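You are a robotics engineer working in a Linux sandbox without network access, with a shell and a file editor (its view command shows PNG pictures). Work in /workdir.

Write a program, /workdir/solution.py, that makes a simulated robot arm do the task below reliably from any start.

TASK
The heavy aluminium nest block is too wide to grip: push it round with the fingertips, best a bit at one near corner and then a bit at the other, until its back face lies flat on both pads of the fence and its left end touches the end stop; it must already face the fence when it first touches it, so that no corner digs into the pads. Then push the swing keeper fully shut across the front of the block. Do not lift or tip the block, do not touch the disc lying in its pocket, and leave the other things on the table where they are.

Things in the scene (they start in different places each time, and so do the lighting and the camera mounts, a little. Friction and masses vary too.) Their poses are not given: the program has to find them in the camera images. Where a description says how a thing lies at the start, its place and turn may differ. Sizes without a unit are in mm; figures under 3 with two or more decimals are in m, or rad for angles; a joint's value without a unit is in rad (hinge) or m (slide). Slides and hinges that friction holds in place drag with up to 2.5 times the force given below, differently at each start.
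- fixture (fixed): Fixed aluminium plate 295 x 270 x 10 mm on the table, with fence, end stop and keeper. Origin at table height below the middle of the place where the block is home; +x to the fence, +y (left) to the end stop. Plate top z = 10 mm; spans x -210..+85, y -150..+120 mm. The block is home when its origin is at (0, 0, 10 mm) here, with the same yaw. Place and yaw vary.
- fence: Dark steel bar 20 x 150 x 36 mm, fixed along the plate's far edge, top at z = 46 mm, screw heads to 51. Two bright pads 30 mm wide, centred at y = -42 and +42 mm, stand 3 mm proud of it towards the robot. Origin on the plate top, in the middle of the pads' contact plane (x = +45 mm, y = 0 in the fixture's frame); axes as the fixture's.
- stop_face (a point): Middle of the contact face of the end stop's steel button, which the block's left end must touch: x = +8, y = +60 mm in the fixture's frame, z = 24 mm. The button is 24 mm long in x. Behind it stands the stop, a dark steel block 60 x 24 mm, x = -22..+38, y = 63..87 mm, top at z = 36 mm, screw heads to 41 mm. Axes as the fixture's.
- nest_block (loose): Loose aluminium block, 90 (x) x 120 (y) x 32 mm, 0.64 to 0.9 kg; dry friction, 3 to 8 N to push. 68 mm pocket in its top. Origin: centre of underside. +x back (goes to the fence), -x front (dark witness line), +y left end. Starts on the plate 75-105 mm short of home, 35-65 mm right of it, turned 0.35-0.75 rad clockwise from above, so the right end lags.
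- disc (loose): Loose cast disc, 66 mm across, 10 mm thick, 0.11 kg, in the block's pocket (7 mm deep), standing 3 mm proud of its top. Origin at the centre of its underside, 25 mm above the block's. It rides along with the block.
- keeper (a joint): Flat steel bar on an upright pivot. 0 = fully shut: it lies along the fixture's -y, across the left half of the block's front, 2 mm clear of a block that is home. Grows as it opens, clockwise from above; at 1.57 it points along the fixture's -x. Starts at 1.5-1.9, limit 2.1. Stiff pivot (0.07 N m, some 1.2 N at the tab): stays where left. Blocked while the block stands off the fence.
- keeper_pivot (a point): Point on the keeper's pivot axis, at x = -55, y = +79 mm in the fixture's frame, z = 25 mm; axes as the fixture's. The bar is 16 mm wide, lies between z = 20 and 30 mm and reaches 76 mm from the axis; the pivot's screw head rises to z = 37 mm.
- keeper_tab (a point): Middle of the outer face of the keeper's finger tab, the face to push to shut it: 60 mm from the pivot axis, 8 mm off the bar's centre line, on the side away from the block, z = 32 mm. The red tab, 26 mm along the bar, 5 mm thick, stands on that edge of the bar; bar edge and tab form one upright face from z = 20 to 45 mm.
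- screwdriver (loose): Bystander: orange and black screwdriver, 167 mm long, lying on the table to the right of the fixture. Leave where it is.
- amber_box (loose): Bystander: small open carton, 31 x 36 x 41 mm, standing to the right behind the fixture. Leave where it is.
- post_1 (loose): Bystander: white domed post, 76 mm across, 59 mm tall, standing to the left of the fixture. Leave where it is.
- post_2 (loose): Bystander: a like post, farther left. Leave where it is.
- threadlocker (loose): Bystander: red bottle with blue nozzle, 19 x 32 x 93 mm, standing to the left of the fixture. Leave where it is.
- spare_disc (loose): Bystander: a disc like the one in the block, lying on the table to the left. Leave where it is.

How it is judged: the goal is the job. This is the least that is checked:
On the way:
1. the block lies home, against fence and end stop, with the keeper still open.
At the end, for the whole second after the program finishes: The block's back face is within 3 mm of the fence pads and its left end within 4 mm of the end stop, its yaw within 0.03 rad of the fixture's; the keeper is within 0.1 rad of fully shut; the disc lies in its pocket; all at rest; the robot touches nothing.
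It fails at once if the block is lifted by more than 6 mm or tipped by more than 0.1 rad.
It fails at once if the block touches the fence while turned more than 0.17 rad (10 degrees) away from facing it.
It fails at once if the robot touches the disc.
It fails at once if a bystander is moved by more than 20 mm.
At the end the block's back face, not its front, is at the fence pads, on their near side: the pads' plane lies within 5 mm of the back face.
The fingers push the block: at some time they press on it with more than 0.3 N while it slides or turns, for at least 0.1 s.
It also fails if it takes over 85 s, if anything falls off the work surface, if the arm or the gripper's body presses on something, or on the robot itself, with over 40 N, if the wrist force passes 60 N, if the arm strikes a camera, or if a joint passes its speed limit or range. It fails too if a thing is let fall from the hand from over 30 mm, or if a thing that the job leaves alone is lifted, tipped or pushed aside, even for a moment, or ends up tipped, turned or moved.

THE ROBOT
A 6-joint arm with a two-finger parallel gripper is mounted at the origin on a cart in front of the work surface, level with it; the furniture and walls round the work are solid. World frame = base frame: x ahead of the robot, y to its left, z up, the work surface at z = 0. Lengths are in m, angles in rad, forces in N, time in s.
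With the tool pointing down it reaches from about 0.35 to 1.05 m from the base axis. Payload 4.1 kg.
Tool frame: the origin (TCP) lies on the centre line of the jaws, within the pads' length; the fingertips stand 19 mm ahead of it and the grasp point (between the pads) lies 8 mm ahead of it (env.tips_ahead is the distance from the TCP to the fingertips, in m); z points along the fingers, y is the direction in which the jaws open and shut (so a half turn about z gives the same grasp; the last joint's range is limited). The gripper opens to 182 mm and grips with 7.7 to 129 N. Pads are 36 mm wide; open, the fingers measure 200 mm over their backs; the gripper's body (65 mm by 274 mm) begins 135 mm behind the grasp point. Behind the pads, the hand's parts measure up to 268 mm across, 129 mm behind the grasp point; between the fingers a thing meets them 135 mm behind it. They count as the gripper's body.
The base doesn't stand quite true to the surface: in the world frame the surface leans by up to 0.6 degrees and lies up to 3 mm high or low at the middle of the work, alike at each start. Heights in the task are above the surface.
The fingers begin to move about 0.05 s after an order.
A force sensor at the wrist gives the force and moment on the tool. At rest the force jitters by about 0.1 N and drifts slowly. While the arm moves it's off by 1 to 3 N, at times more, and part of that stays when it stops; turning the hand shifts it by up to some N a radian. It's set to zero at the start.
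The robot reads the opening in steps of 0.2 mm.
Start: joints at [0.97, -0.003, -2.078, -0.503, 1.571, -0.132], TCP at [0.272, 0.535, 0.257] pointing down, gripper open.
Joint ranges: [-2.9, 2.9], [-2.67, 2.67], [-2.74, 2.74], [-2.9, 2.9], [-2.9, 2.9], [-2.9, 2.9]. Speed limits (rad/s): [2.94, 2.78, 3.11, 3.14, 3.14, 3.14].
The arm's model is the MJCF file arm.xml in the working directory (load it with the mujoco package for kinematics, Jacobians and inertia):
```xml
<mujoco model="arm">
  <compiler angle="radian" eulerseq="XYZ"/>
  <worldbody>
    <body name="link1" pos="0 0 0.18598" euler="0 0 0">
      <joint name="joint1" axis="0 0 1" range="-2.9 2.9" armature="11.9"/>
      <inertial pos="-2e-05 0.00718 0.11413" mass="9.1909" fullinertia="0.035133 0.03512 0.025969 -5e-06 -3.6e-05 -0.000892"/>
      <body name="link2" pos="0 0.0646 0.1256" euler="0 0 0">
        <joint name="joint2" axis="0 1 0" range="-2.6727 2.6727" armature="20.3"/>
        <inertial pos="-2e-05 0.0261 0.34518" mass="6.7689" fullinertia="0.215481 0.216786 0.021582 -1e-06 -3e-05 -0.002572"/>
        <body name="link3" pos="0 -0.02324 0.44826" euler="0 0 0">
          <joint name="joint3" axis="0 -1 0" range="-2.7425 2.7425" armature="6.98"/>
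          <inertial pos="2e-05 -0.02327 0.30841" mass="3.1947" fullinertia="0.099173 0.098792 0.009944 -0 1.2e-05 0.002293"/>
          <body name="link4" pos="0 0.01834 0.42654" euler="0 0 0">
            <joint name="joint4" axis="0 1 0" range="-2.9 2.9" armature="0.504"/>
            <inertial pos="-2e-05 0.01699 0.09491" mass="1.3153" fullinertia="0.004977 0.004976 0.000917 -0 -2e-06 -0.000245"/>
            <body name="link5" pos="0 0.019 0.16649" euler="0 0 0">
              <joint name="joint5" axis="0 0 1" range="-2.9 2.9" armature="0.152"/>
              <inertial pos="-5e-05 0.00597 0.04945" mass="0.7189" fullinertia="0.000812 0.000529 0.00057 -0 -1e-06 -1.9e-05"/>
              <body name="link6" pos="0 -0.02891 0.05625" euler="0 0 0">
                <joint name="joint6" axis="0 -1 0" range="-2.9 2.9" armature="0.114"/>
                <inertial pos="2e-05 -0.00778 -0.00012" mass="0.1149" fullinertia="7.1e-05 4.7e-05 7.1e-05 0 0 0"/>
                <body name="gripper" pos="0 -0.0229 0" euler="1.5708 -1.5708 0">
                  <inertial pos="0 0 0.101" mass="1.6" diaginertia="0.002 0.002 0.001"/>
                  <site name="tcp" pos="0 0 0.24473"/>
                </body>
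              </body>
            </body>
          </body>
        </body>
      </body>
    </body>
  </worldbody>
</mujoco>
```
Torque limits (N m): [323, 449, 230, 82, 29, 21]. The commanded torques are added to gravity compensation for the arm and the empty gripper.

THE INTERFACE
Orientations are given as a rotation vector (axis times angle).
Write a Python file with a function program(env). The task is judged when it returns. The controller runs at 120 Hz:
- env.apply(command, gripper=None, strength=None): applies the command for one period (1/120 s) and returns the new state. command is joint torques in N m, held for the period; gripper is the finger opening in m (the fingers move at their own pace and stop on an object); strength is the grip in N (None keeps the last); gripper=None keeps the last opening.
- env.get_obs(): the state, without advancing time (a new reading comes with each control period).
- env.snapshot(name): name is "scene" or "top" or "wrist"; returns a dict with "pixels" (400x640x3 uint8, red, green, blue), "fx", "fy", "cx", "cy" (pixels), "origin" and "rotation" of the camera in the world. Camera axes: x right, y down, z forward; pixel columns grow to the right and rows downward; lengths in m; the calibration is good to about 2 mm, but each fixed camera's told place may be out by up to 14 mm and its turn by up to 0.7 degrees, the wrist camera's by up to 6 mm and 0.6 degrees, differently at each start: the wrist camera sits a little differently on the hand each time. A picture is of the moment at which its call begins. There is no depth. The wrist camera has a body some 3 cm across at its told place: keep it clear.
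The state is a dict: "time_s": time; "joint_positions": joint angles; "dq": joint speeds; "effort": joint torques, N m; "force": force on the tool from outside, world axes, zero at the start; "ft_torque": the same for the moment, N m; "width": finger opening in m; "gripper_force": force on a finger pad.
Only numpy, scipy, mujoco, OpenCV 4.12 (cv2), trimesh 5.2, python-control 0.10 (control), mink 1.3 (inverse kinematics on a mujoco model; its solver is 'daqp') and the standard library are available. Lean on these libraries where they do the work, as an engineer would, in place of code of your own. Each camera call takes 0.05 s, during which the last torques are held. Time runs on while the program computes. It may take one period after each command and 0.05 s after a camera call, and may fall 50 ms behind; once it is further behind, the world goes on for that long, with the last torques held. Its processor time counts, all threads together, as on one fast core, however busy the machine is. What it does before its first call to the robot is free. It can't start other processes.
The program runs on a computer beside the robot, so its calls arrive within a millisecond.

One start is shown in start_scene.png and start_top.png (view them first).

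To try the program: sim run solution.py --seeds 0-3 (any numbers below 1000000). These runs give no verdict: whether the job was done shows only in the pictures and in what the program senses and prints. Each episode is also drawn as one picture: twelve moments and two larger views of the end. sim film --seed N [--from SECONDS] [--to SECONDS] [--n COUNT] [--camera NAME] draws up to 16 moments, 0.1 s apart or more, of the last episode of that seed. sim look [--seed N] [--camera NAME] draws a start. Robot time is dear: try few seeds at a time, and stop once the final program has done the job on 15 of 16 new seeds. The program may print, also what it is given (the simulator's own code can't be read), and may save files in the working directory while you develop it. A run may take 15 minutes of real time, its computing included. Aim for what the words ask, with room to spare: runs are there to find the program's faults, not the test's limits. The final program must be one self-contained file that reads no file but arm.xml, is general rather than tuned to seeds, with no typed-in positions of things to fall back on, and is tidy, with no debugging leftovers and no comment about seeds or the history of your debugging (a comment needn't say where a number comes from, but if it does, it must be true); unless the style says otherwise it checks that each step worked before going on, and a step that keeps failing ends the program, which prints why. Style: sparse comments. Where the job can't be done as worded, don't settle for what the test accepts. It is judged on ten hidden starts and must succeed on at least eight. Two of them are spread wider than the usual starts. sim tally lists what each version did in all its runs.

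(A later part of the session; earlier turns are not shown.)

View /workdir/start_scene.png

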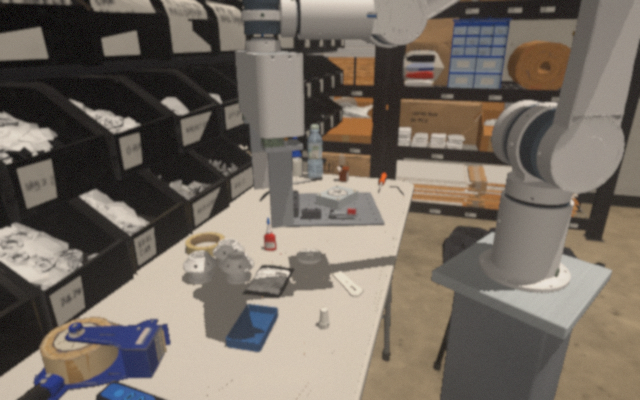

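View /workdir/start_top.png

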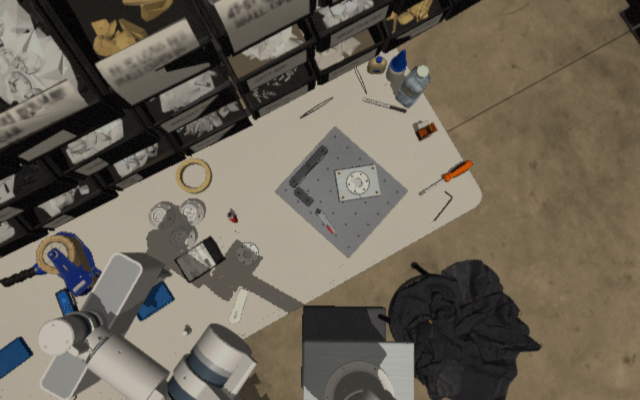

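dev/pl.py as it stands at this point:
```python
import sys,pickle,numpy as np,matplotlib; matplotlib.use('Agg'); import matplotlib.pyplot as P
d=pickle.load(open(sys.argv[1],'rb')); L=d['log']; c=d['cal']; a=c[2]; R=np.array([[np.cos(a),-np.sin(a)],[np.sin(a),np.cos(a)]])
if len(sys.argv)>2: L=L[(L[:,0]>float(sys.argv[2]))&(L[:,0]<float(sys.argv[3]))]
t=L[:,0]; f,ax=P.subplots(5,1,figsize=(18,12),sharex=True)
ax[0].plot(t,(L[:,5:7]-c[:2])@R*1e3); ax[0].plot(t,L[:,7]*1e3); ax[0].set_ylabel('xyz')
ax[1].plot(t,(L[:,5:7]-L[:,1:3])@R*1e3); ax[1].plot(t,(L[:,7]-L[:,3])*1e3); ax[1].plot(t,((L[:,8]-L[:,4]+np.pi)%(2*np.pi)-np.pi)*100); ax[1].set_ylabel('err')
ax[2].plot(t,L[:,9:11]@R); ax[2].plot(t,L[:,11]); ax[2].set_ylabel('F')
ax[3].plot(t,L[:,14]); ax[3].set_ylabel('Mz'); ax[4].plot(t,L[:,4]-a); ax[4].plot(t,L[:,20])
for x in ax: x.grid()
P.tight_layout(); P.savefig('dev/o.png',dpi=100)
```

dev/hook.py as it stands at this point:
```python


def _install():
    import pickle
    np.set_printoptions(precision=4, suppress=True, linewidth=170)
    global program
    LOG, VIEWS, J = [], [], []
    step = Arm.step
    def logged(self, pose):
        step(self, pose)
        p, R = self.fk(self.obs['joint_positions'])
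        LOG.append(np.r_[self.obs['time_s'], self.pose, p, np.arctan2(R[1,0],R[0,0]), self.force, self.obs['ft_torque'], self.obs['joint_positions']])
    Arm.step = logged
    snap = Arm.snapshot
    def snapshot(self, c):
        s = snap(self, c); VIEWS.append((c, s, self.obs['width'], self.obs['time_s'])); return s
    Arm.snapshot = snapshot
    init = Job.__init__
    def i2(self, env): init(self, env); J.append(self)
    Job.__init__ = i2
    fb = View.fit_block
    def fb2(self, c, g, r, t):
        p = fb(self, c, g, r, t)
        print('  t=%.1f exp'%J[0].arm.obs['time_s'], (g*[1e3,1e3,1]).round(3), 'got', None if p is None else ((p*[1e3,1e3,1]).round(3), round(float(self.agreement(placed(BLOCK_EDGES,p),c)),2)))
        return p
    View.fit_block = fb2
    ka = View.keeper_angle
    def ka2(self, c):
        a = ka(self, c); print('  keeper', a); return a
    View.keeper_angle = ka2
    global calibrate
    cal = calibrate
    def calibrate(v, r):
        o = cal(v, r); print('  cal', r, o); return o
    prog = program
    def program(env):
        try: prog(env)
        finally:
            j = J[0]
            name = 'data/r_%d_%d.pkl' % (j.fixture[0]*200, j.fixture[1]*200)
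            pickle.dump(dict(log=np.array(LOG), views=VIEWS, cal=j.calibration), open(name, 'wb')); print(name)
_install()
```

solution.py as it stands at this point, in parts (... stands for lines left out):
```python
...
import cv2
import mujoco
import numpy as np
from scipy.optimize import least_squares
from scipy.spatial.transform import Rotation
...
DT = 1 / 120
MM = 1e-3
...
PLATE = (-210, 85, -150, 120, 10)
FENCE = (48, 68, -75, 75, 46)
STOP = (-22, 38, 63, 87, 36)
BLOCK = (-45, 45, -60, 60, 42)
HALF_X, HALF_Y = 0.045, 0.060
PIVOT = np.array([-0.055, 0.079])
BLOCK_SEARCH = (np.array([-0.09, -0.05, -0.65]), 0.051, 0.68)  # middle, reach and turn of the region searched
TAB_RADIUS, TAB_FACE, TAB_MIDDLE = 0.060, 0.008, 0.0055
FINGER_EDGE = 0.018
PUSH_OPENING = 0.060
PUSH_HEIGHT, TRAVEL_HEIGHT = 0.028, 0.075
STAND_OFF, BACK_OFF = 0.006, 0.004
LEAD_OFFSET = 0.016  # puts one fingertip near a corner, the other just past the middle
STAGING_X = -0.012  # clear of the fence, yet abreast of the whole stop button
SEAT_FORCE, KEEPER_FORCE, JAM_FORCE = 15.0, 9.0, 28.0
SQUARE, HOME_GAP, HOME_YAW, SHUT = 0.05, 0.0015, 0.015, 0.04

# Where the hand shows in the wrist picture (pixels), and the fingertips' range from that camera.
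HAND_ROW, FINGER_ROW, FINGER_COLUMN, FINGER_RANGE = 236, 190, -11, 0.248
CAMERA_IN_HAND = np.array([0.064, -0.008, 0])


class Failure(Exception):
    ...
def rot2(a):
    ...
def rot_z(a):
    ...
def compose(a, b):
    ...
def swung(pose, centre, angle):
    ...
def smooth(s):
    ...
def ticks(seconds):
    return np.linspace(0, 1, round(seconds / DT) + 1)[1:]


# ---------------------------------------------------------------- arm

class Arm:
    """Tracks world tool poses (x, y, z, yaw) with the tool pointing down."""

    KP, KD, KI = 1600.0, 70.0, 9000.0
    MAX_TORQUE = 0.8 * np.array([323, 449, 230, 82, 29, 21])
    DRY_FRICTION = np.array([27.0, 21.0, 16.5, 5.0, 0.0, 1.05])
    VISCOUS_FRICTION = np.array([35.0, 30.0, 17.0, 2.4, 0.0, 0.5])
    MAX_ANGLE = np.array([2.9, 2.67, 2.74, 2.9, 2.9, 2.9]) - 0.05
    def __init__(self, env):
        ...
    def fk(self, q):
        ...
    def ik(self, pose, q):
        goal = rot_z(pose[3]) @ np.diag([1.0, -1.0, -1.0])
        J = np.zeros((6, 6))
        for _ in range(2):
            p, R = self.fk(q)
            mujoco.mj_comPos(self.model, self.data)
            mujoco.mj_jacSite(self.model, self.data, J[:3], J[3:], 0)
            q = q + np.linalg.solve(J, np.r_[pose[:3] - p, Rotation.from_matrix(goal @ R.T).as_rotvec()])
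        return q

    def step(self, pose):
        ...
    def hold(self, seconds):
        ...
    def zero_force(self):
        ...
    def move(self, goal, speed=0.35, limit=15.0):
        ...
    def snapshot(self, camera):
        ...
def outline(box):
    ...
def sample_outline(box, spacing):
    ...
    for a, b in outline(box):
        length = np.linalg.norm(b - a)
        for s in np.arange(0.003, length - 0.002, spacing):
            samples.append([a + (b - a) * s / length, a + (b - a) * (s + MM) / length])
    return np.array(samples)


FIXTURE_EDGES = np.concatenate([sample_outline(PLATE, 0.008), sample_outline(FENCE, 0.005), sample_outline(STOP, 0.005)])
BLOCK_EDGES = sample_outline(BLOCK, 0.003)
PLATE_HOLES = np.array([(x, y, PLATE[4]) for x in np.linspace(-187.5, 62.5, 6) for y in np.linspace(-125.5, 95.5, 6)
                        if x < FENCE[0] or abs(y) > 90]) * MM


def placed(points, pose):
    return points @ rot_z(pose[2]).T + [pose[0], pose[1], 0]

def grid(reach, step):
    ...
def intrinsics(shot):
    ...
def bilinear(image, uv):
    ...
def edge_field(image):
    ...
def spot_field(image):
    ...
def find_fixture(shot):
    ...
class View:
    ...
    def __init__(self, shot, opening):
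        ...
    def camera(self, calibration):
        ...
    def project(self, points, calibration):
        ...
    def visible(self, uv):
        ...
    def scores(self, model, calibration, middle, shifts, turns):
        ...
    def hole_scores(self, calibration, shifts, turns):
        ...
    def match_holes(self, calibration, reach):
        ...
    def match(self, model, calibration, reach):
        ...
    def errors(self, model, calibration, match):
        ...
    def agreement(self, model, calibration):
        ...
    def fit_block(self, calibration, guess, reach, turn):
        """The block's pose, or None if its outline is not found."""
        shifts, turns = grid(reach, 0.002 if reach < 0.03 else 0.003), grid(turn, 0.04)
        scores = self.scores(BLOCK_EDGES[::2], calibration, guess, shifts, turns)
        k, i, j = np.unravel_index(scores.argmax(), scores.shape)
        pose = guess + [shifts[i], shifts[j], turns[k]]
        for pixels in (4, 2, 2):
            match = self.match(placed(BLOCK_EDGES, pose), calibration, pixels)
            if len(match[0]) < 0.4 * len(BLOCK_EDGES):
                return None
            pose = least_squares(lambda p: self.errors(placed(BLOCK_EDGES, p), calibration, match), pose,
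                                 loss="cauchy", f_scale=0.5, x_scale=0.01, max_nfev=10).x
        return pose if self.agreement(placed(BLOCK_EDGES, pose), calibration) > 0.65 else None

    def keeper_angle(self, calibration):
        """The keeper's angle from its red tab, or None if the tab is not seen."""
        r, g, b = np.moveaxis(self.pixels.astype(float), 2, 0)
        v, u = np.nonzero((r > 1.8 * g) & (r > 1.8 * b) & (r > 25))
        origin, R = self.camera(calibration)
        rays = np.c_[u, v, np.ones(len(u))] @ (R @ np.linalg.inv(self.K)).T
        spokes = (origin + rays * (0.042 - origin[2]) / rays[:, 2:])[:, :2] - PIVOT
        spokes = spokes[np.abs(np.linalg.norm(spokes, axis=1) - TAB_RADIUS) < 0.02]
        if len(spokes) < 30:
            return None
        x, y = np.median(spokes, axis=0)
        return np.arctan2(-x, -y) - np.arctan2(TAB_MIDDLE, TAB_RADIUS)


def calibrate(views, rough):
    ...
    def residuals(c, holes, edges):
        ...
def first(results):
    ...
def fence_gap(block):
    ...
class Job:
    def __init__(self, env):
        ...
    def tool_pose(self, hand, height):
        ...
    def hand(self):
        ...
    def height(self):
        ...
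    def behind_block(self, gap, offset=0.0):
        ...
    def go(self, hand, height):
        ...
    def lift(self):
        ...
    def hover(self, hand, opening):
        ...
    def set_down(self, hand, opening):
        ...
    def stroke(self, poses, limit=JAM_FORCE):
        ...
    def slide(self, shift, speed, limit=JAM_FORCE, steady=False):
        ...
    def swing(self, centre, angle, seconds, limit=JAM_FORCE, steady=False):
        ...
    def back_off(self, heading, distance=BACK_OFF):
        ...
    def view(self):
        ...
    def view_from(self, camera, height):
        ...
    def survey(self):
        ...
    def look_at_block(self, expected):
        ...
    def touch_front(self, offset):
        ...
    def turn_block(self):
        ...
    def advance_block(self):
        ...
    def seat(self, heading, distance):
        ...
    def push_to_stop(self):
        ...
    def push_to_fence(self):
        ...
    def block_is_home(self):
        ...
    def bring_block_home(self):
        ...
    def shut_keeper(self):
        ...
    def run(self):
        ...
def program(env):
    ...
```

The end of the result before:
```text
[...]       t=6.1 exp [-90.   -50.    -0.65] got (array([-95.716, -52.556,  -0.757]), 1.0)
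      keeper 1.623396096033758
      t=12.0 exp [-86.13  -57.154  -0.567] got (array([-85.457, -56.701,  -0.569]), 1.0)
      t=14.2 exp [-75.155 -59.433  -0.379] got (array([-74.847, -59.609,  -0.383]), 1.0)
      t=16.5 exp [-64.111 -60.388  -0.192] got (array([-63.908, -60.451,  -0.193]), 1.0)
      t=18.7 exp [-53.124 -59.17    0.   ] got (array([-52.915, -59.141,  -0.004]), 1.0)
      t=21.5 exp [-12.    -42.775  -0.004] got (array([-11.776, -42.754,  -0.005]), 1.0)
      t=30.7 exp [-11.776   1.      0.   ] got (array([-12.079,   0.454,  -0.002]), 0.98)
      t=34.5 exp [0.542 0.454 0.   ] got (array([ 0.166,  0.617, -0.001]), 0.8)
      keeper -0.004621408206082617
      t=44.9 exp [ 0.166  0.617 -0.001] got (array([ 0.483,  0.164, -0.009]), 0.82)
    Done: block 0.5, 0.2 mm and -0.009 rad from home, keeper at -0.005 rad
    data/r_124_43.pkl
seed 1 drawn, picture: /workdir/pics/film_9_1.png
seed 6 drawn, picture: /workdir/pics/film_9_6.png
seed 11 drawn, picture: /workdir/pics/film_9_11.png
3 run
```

```bash
cd /workdir; cat > dev/t8.py <<'E'
import sys,pickle,glob,time; sys.path.insert(0,'.')
from solution import *
rows=[]
for f,idx in (('data/r_130_12.pkl',(-4,-1)),('data/r_129_22.pkl',(-4,-1)),('data/r_124_43.pkl',(-3,-1))):
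    d=pickle.load(open(f,'rb')); c=d['cal']; col=[]
    for i in idx:
        _,s,w,t=d['views'][i]; v=View(s,w); M=placed(BLOCK_EDGES,np.zeros(3)); uv=v.project(M[:,0],c); o=(uv.mean(0)-[150,100]).astype(int).clip(0)
        im=cv2.resize(cv2.convertScaleAbs(v.pixels[o[1]:o[1]+200,o[0]:o[0]+300,::-1].copy(),alpha=1.4),None,fx=3,fy=3,interpolation=cv2.INTER_CUBIC)
        m=v.match(M,c,2); e=v.errors(M,c,m)
        for u,ee in zip(m[1],e): cv2.circle(im,np.rint((u-o)*3+1).astype(int),1,(0,255,0) if abs(ee)<1 else (0,0,255),-1)
        col.append(im)
    rows.append(np.hstack(col))
cv2.imwrite('dev/o.png',np.vstack(rows))
E
python dev/t8.py
```

View /workdir/dev/o.png

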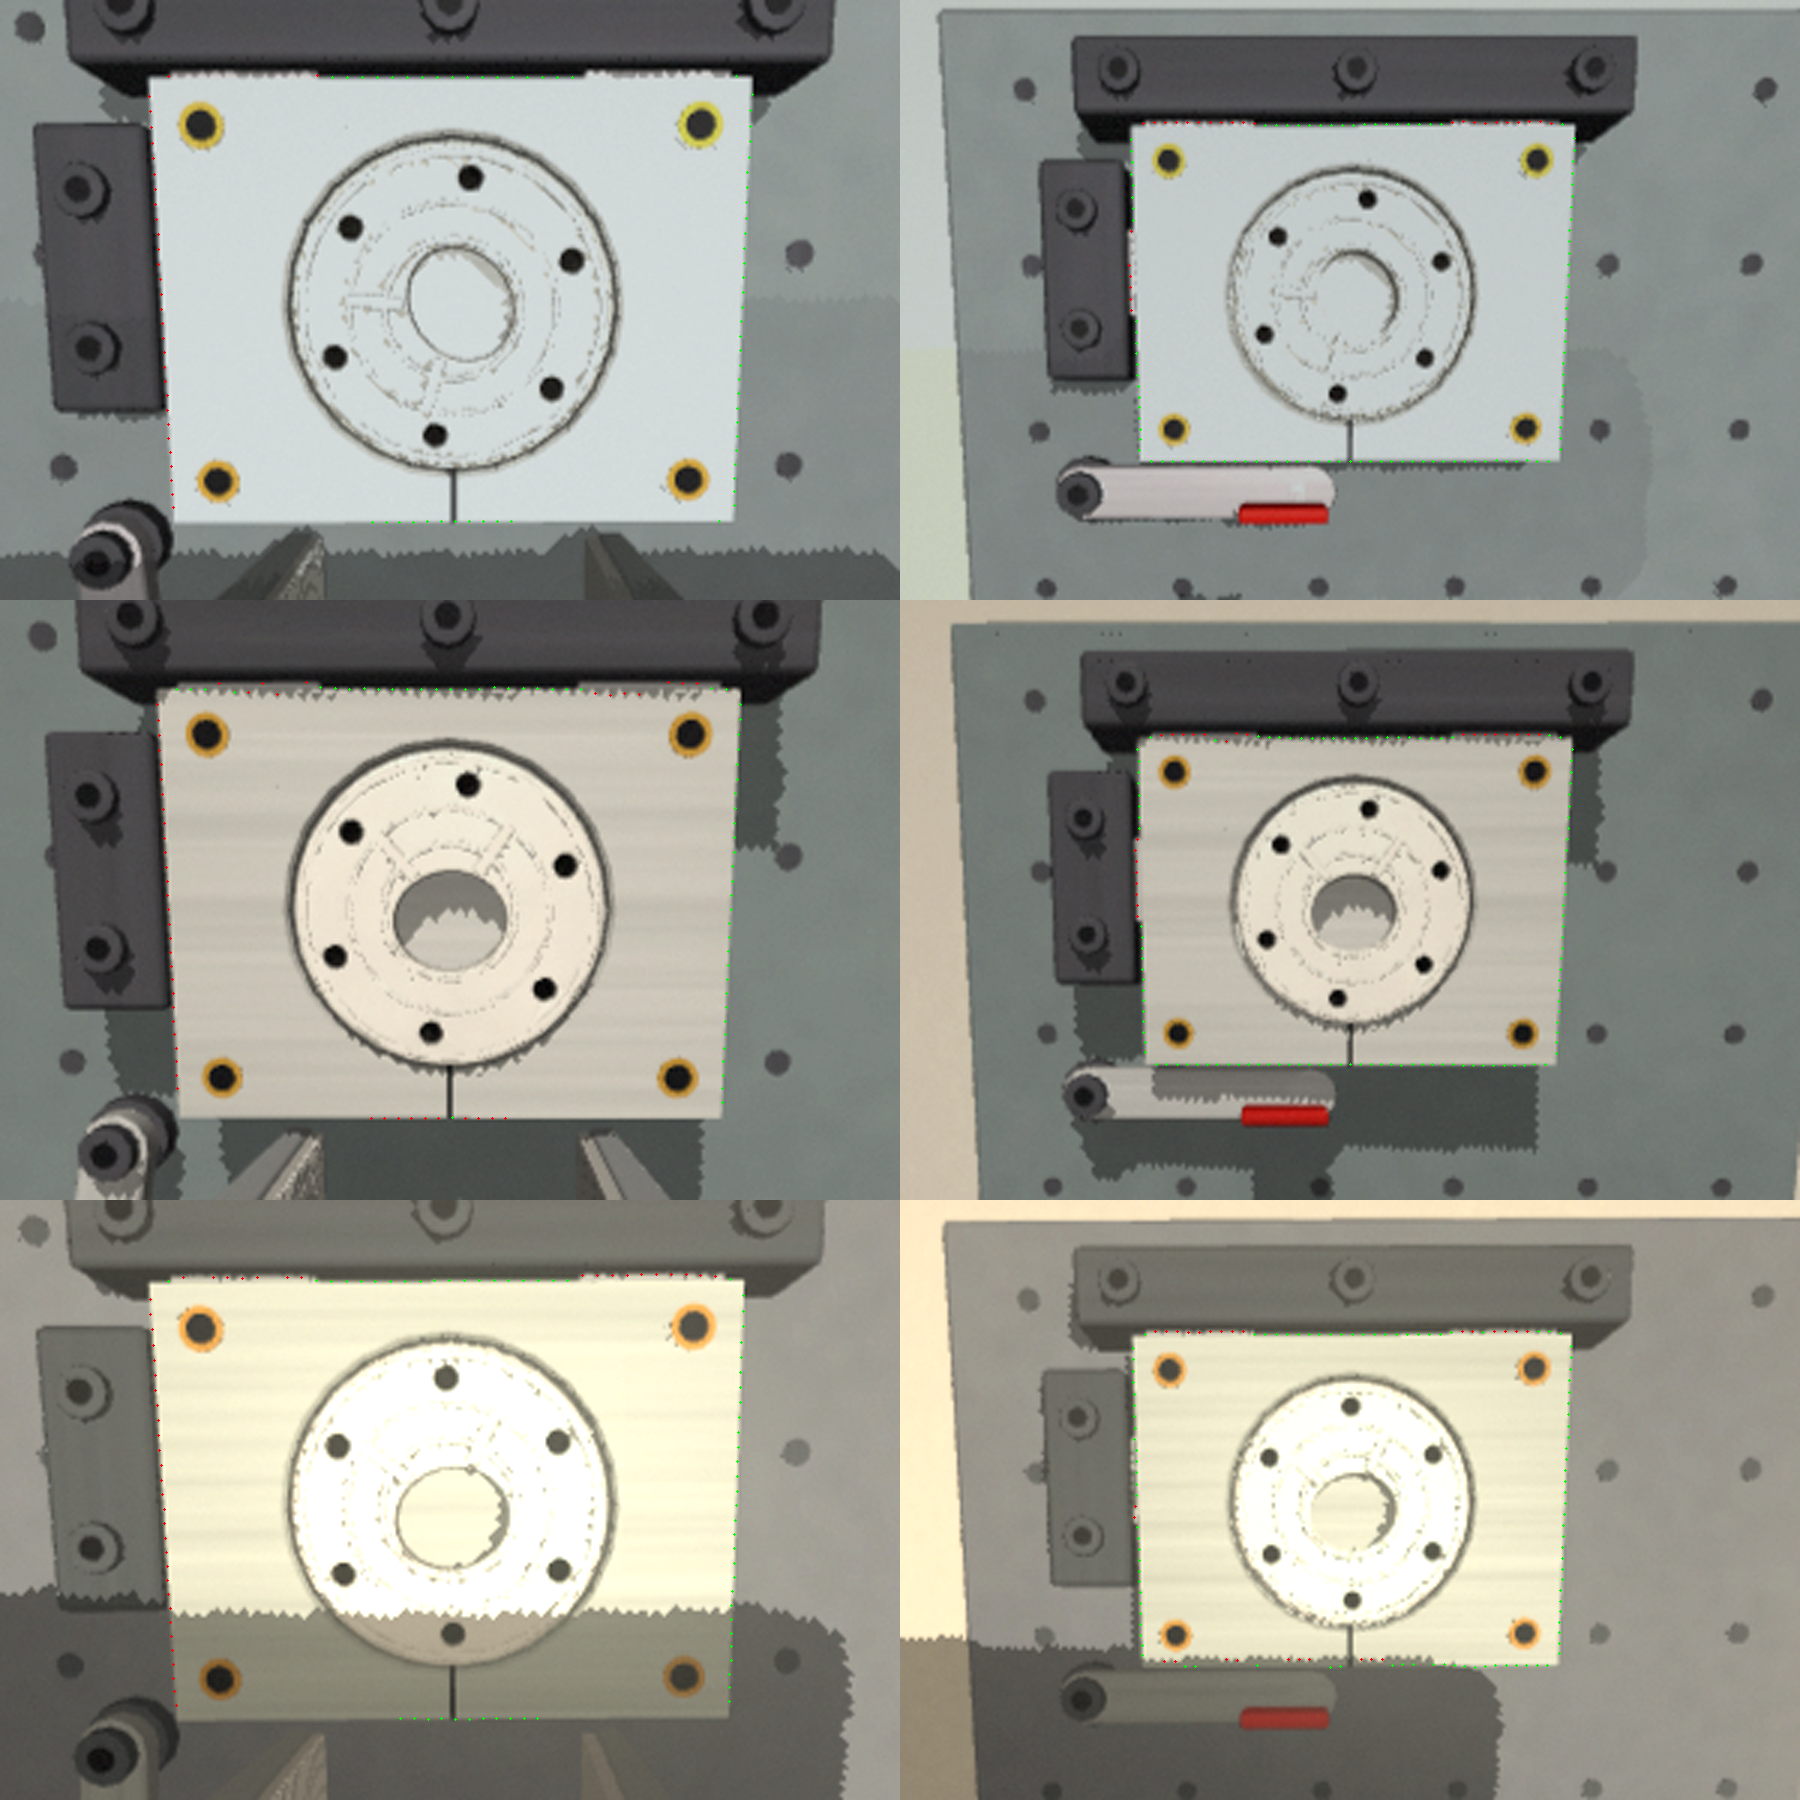

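```bash
cd /workdir; python - <<'E'
s=open('solution.py').read()
s=s.replace('''FIXTURE_EDGES = np.concatenate([sample_outline(PLATE, 0.008), sample_outline(FENCE, 0.005), sample_outline(STOP, 0.005)])
BLOCK_EDGES = sample_outline(BLOCK, 0.003)
''','''def sample_block():
    """The block's outline, less the stretches that merge with the bright pads, and the bores of its bushes."""
    edges = sample_outline(BLOCK, 0.003)
    at_pads = (edges[:, 0, 0] > HALF_X - MM) & (np.abs(np.abs(edges[:, 0, 1]) - 0.042) < 0.016)
    bores = [[[x + 3 * np.cos(a), y + 3 * np.sin(a), BLOCK[4]] for a in (angle, angle + 0.05)]
             for x in (-35, 35) for y in (-50, 50) for angle in np.arange(10) * np.pi / 5]
    return np.concatenate([edges[~at_pads], np.array(bores) * MM])


FIXTURE_EDGES = np.concatenate([sample_outline(PLATE, 0.008), sample_outline(FENCE, 0.005),
                                sample_outline(STOP, 0.005)])
BLOCK_EDGES = sample_block()
''')
a=s.index("        pose = guess + [shifts[i]"); b=s.index("    def keeper_angle")
s=s[:a]+'''        pose = np.array([*guess + [shifts[i], shifts[j], turns[k]], 0])

        def model(p):
            return placed(BLOCK_EDGES, p) + [0, 0, p[3]]  # the free height absorbs errors of scale

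        for pixels in (4, 2, 2):
            match = self.match(model(pose), calibration, pixels)
            if len(match[0]) < 0.4 * len(BLOCK_EDGES):
                return None
            pose = least_squares(lambda p: np.r_[self.errors(model(p), calibration, match), p[3] / 0.004], pose,
                                 loss="cauchy", f_scale=0.5, x_scale=0.01, max_nfev=10).x
        return pose[:3] if abs(pose[3]) < 0.012 and self.agreement(model(pose), calibration) > 0.65 else None

'''+s[b:]
s=s.replace('''        goal = rot_z(pose[3]) @ np.diag([1.0, -1.0, -1.0])
''','''        # Close to the base the hand leans outwards, to keep the elbow off its limit.
        reach = np.hypot(*pose[:2])
        lean = 0.033 * np.logaddexp(0, (0.435 - reach) / 0.01) * np.array([-pose[1], pose[0], 0]) / reach
        goal = Rotation.from_rotvec(lean).as_matrix() @ rot_z(pose[3]) @ np.diag([1.0, -1.0, -1.0])
''')
s=s.replace("0.05, 0.0015, 0.015, 0.04","0.05, 0.0015, 0.018, 0.04").replace("2.9, 2.9, 2.9]) - 0.05","2.9, 2.9, 2.9]) - 0.03")
open('solution.py','w').write(s)
h=open('dev/hook.py').read()
h=h.replace("round(float(self.agreement(placed(BLOCK_EDGES,p),c)),2)","round(float(AG[-1]),2)").replace("    fb = View.fit_block","    AG = []; ag = View.agreement\n    def ag2(*a): AG.append(ag(*a)); return AG[-1]\n    View.agreement = ag2\n    fb = View.fit_block")
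open('dev/hook.py','w').write(h)
E
cat > dev/t9.py <<'E'
import sys,pickle,glob,time; sys.path.insert(0,'.')
from solution import *
np.set_printoptions(precision=3,suppress=True,linewidth=170)
AG=[];ag=View.agreement
def ag2(s,m,c): AG.append((ag(s,m,c),m[0,0,2])); return AG[-1][0]
View.agreement=ag2
for f in sorted(glob.glob('data/r_*')):
    d=pickle.load(open(f,'rb')); c=d['cal']; print(f)
    for i,(_,s,w,t) in enumerate(d['views'][1:]):
        v=View(s,w); p=v.fit_block(c,*BLOCK_SEARCH) if t<21 and i<7 else v.fit_block(c,np.array([0,-.04*(t<25),0]),.054 if t<25 else .014,.16)
        print('  ',t,None if p is None else p*[1e3,1e3,1],np.array(AG[-1])*[1,1e3])
class E:
    def get_obs(s): return dict(joint_positions=np.array([0.97,-0.003,-2.078,-0.503,1.571,-0.132]))
a=Arm(E())
for z in (.045,.094):
  for r in (.47,.45,.435,.42,.4,.375,.35,.32):
    q=a.q
    for s in np.linspace(0,1,50): q=a.ik(a.pose+s*(np.array([r,0,z,0])-a.pose),q)
    print(z,r,q.round(2),np.arccos(-a.fk(q)[1][2,2]).round(3))
E
OMP_NUM_THREADS=1 python dev/t9.py; python dev/pl.py data/r_124_43.pkl 18 46
```

View /workdir/dev/o.png

```text
data/r_119_36.pkl
   2.8167 [-86.735 -53.79   -0.851] [ 0.955 43.353]
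   4.475 [-86.701 -53.739  -0.851] [ 0.948 43.153]
   6.0333 [-86.554 -53.857  -0.85 ] [ 0.92  43.095]
   11.7083 [-76.821 -66.675  -0.638] [ 0.885 43.146]
   14.0167 [-64.155 -77.611  -0.423] [ 0.777 42.97 ]
   16.325 [-49.643 -85.747  -0.213] [ 0.831 43.094]
   18.6333 None [ 0.566 43.263]
   20.2917 [-14.745 -90.439   0.   ] [ 0.843 43.224]
   32.8083 [-14.902   0.319  -0.001] [ 0.885 43.519]
   34.775 [ 0.297  0.29  -0.   ] [ 0.882 43.325]
   45.0 [ 0.206  0.19  -0.002] [ 0.89  43.679]
   45.1583 [ 0.194  0.186 -0.002] [ 0.89  43.672]
data/r_124_43.pkl
   3.0 [-95.941 -52.372  -0.757] [ 0.959 43.666]
   4.5583 [-95.551 -52.184  -0.756] [ 0.941 43.8  ]
   6.1167 [-95.317 -52.337  -0.758] [ 0.94  43.802]
   11.9583 [-85.695 -56.768  -0.57 ] [ 0.909 43.153]
   14.2083 [-75.1   -59.687  -0.381] [ 0.91  43.189]
   16.4667 [-64.112 -60.627  -0.193] [ 0.902 43.182]
   18.7333 [-53.128 -59.294  -0.003] [ 0.918 43.04 ]
   21.4917 [-11.991 -42.971  -0.005] [ 0.91  43.208]
   30.7083 [-12.296   0.416  -0.002] [ 0.915 43.62 ]
   34.55 [-0.17   0.504 -0.   ] [ 0.903 43.384]
   44.775 [-0.153  0.265 -0.001] [ 0.792 43.633]
   44.9333 [-0.146  0.266 -0.001] [ 0.792 43.596]
data/r_129_22.pkl
   3.2583 [-100.956  -37.169   -0.868] [ 0.961 43.781]
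   4.8167 [-100.759  -37.095   -0.868] [ 0.968 43.415]
   6.375 [-100.647  -37.209   -0.869] [ 0.909 43.084]
   12.4917 [-90.136 -43.22   -0.652] [ 0.908 43.12 ]
   14.8583 [-78.502 -47.392  -0.436] [ 0.924 43.165]
   17.225 [-66.125 -48.82   -0.219] [ 0.933 43.21 ]
   19.6 [-53.748 -47.642  -0.   ] [ 0.932 43.339]
   22.3833 [-12.137 -31.1    -0.002] [ 0.924 43.68 ]
   31.15 [-12.174   0.361  -0.   ] [ 0.908 43.9  ]
   34.9833 [-0.344  0.431 -0.001] [ 0.926 43.852]
   36.2583 [-0.271  0.264  0.   ] [ 0.903 43.976]
   46.5167 [-0.372  0.316 -0.001] [ 0.89  44.194]
   46.675 [-0.378  0.304 -0.001] [ 0.87  44.199]
data/r_130_12.pkl
   3.6417 [-75.616 -46.07   -0.788] [ 0.955 43.722]
   5.2 [-75.331 -46.016  -0.789] [ 0.961 43.508]
   6.7583 [-75.334 -46.268  -0.788] [ 0.948 42.482]
   12.475 [-65.17  -50.936  -0.591] [ 0.92  43.332]
   14.7583 [-54.119 -54.207  -0.395] [ 0.911 43.409]
   17.0417 [-42.88  -55.532  -0.198] [ 0.911 43.379]
   19.3333 None [ 0.566 43.38 ]
   21.15 [-11.902 -46.397  -0.   ] [ 0.894 43.564]
   30.4833 [-12.143   0.235   0.   ] [ 0.929 43.838]
   34.3583 [ 0.028  0.314 -0.   ] [ 0.906 43.793]
   35.6333 [0.032 0.201 0.001] [ 0.922 44.287]
   45.1083 [-0.083  0.274 -0.001] [ 0.909 44.302]
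   45.2667 [-0.082  0.271 -0.001] [ 0.916 44.32 ]
0.045 0.47 [-0.17  0.24 -2.58 -1.25  1.57 -0.17] 0.001
0.045 0.45 [-0.18  0.21 -2.62 -1.26  1.57 -0.18] 0.007
0.045 0.435 [-0.18  0.18 -2.65 -1.24  1.57 -0.18] 0.023
0.045 0.42 [-0.18  0.14 -2.66 -1.17  1.56 -0.18] 0.056
0.045 0.4 [-0.18  0.09 -2.65 -1.06  1.55 -0.18] 0.116
0.045 0.375 [-0.18  0.03 -2.64 -0.91  1.54 -0.18] 0.198
0.045 0.35 [-0.18 -0.01 -2.62 -0.77  1.52 -0.18] 0.281
0.045 0.32 [-0.18 -0.04 -2.6  -0.62  1.5  -0.17] 0.38
0.094 0.47 [-0.17  0.06 -2.56 -1.04  1.57 -0.17] 0.001
0.094 0.45 [-0.18  0.01 -2.6  -1.03  1.57 -0.18] 0.007
0.094 0.435 [-0.18 -0.02 -2.62 -1.    1.57 -0.18] 0.023
0.094 0.42 [-0.18 -0.06 -2.62 -0.94  1.56 -0.18] 0.056
0.094 0.4 [-0.18 -0.11 -2.61 -0.82  1.55 -0.18] 0.116
0.094 0.375 [-0.18 -0.15 -2.59 -0.68  1.54 -0.18] 0.198
0.094 0.35 [-0.18 -0.18 -2.57 -0.55  1.52 -0.18] 0.281
0.094 0.32 [-0.18 -0.2  -2.55 -0.41  1.5  -0.17] 0.38
```

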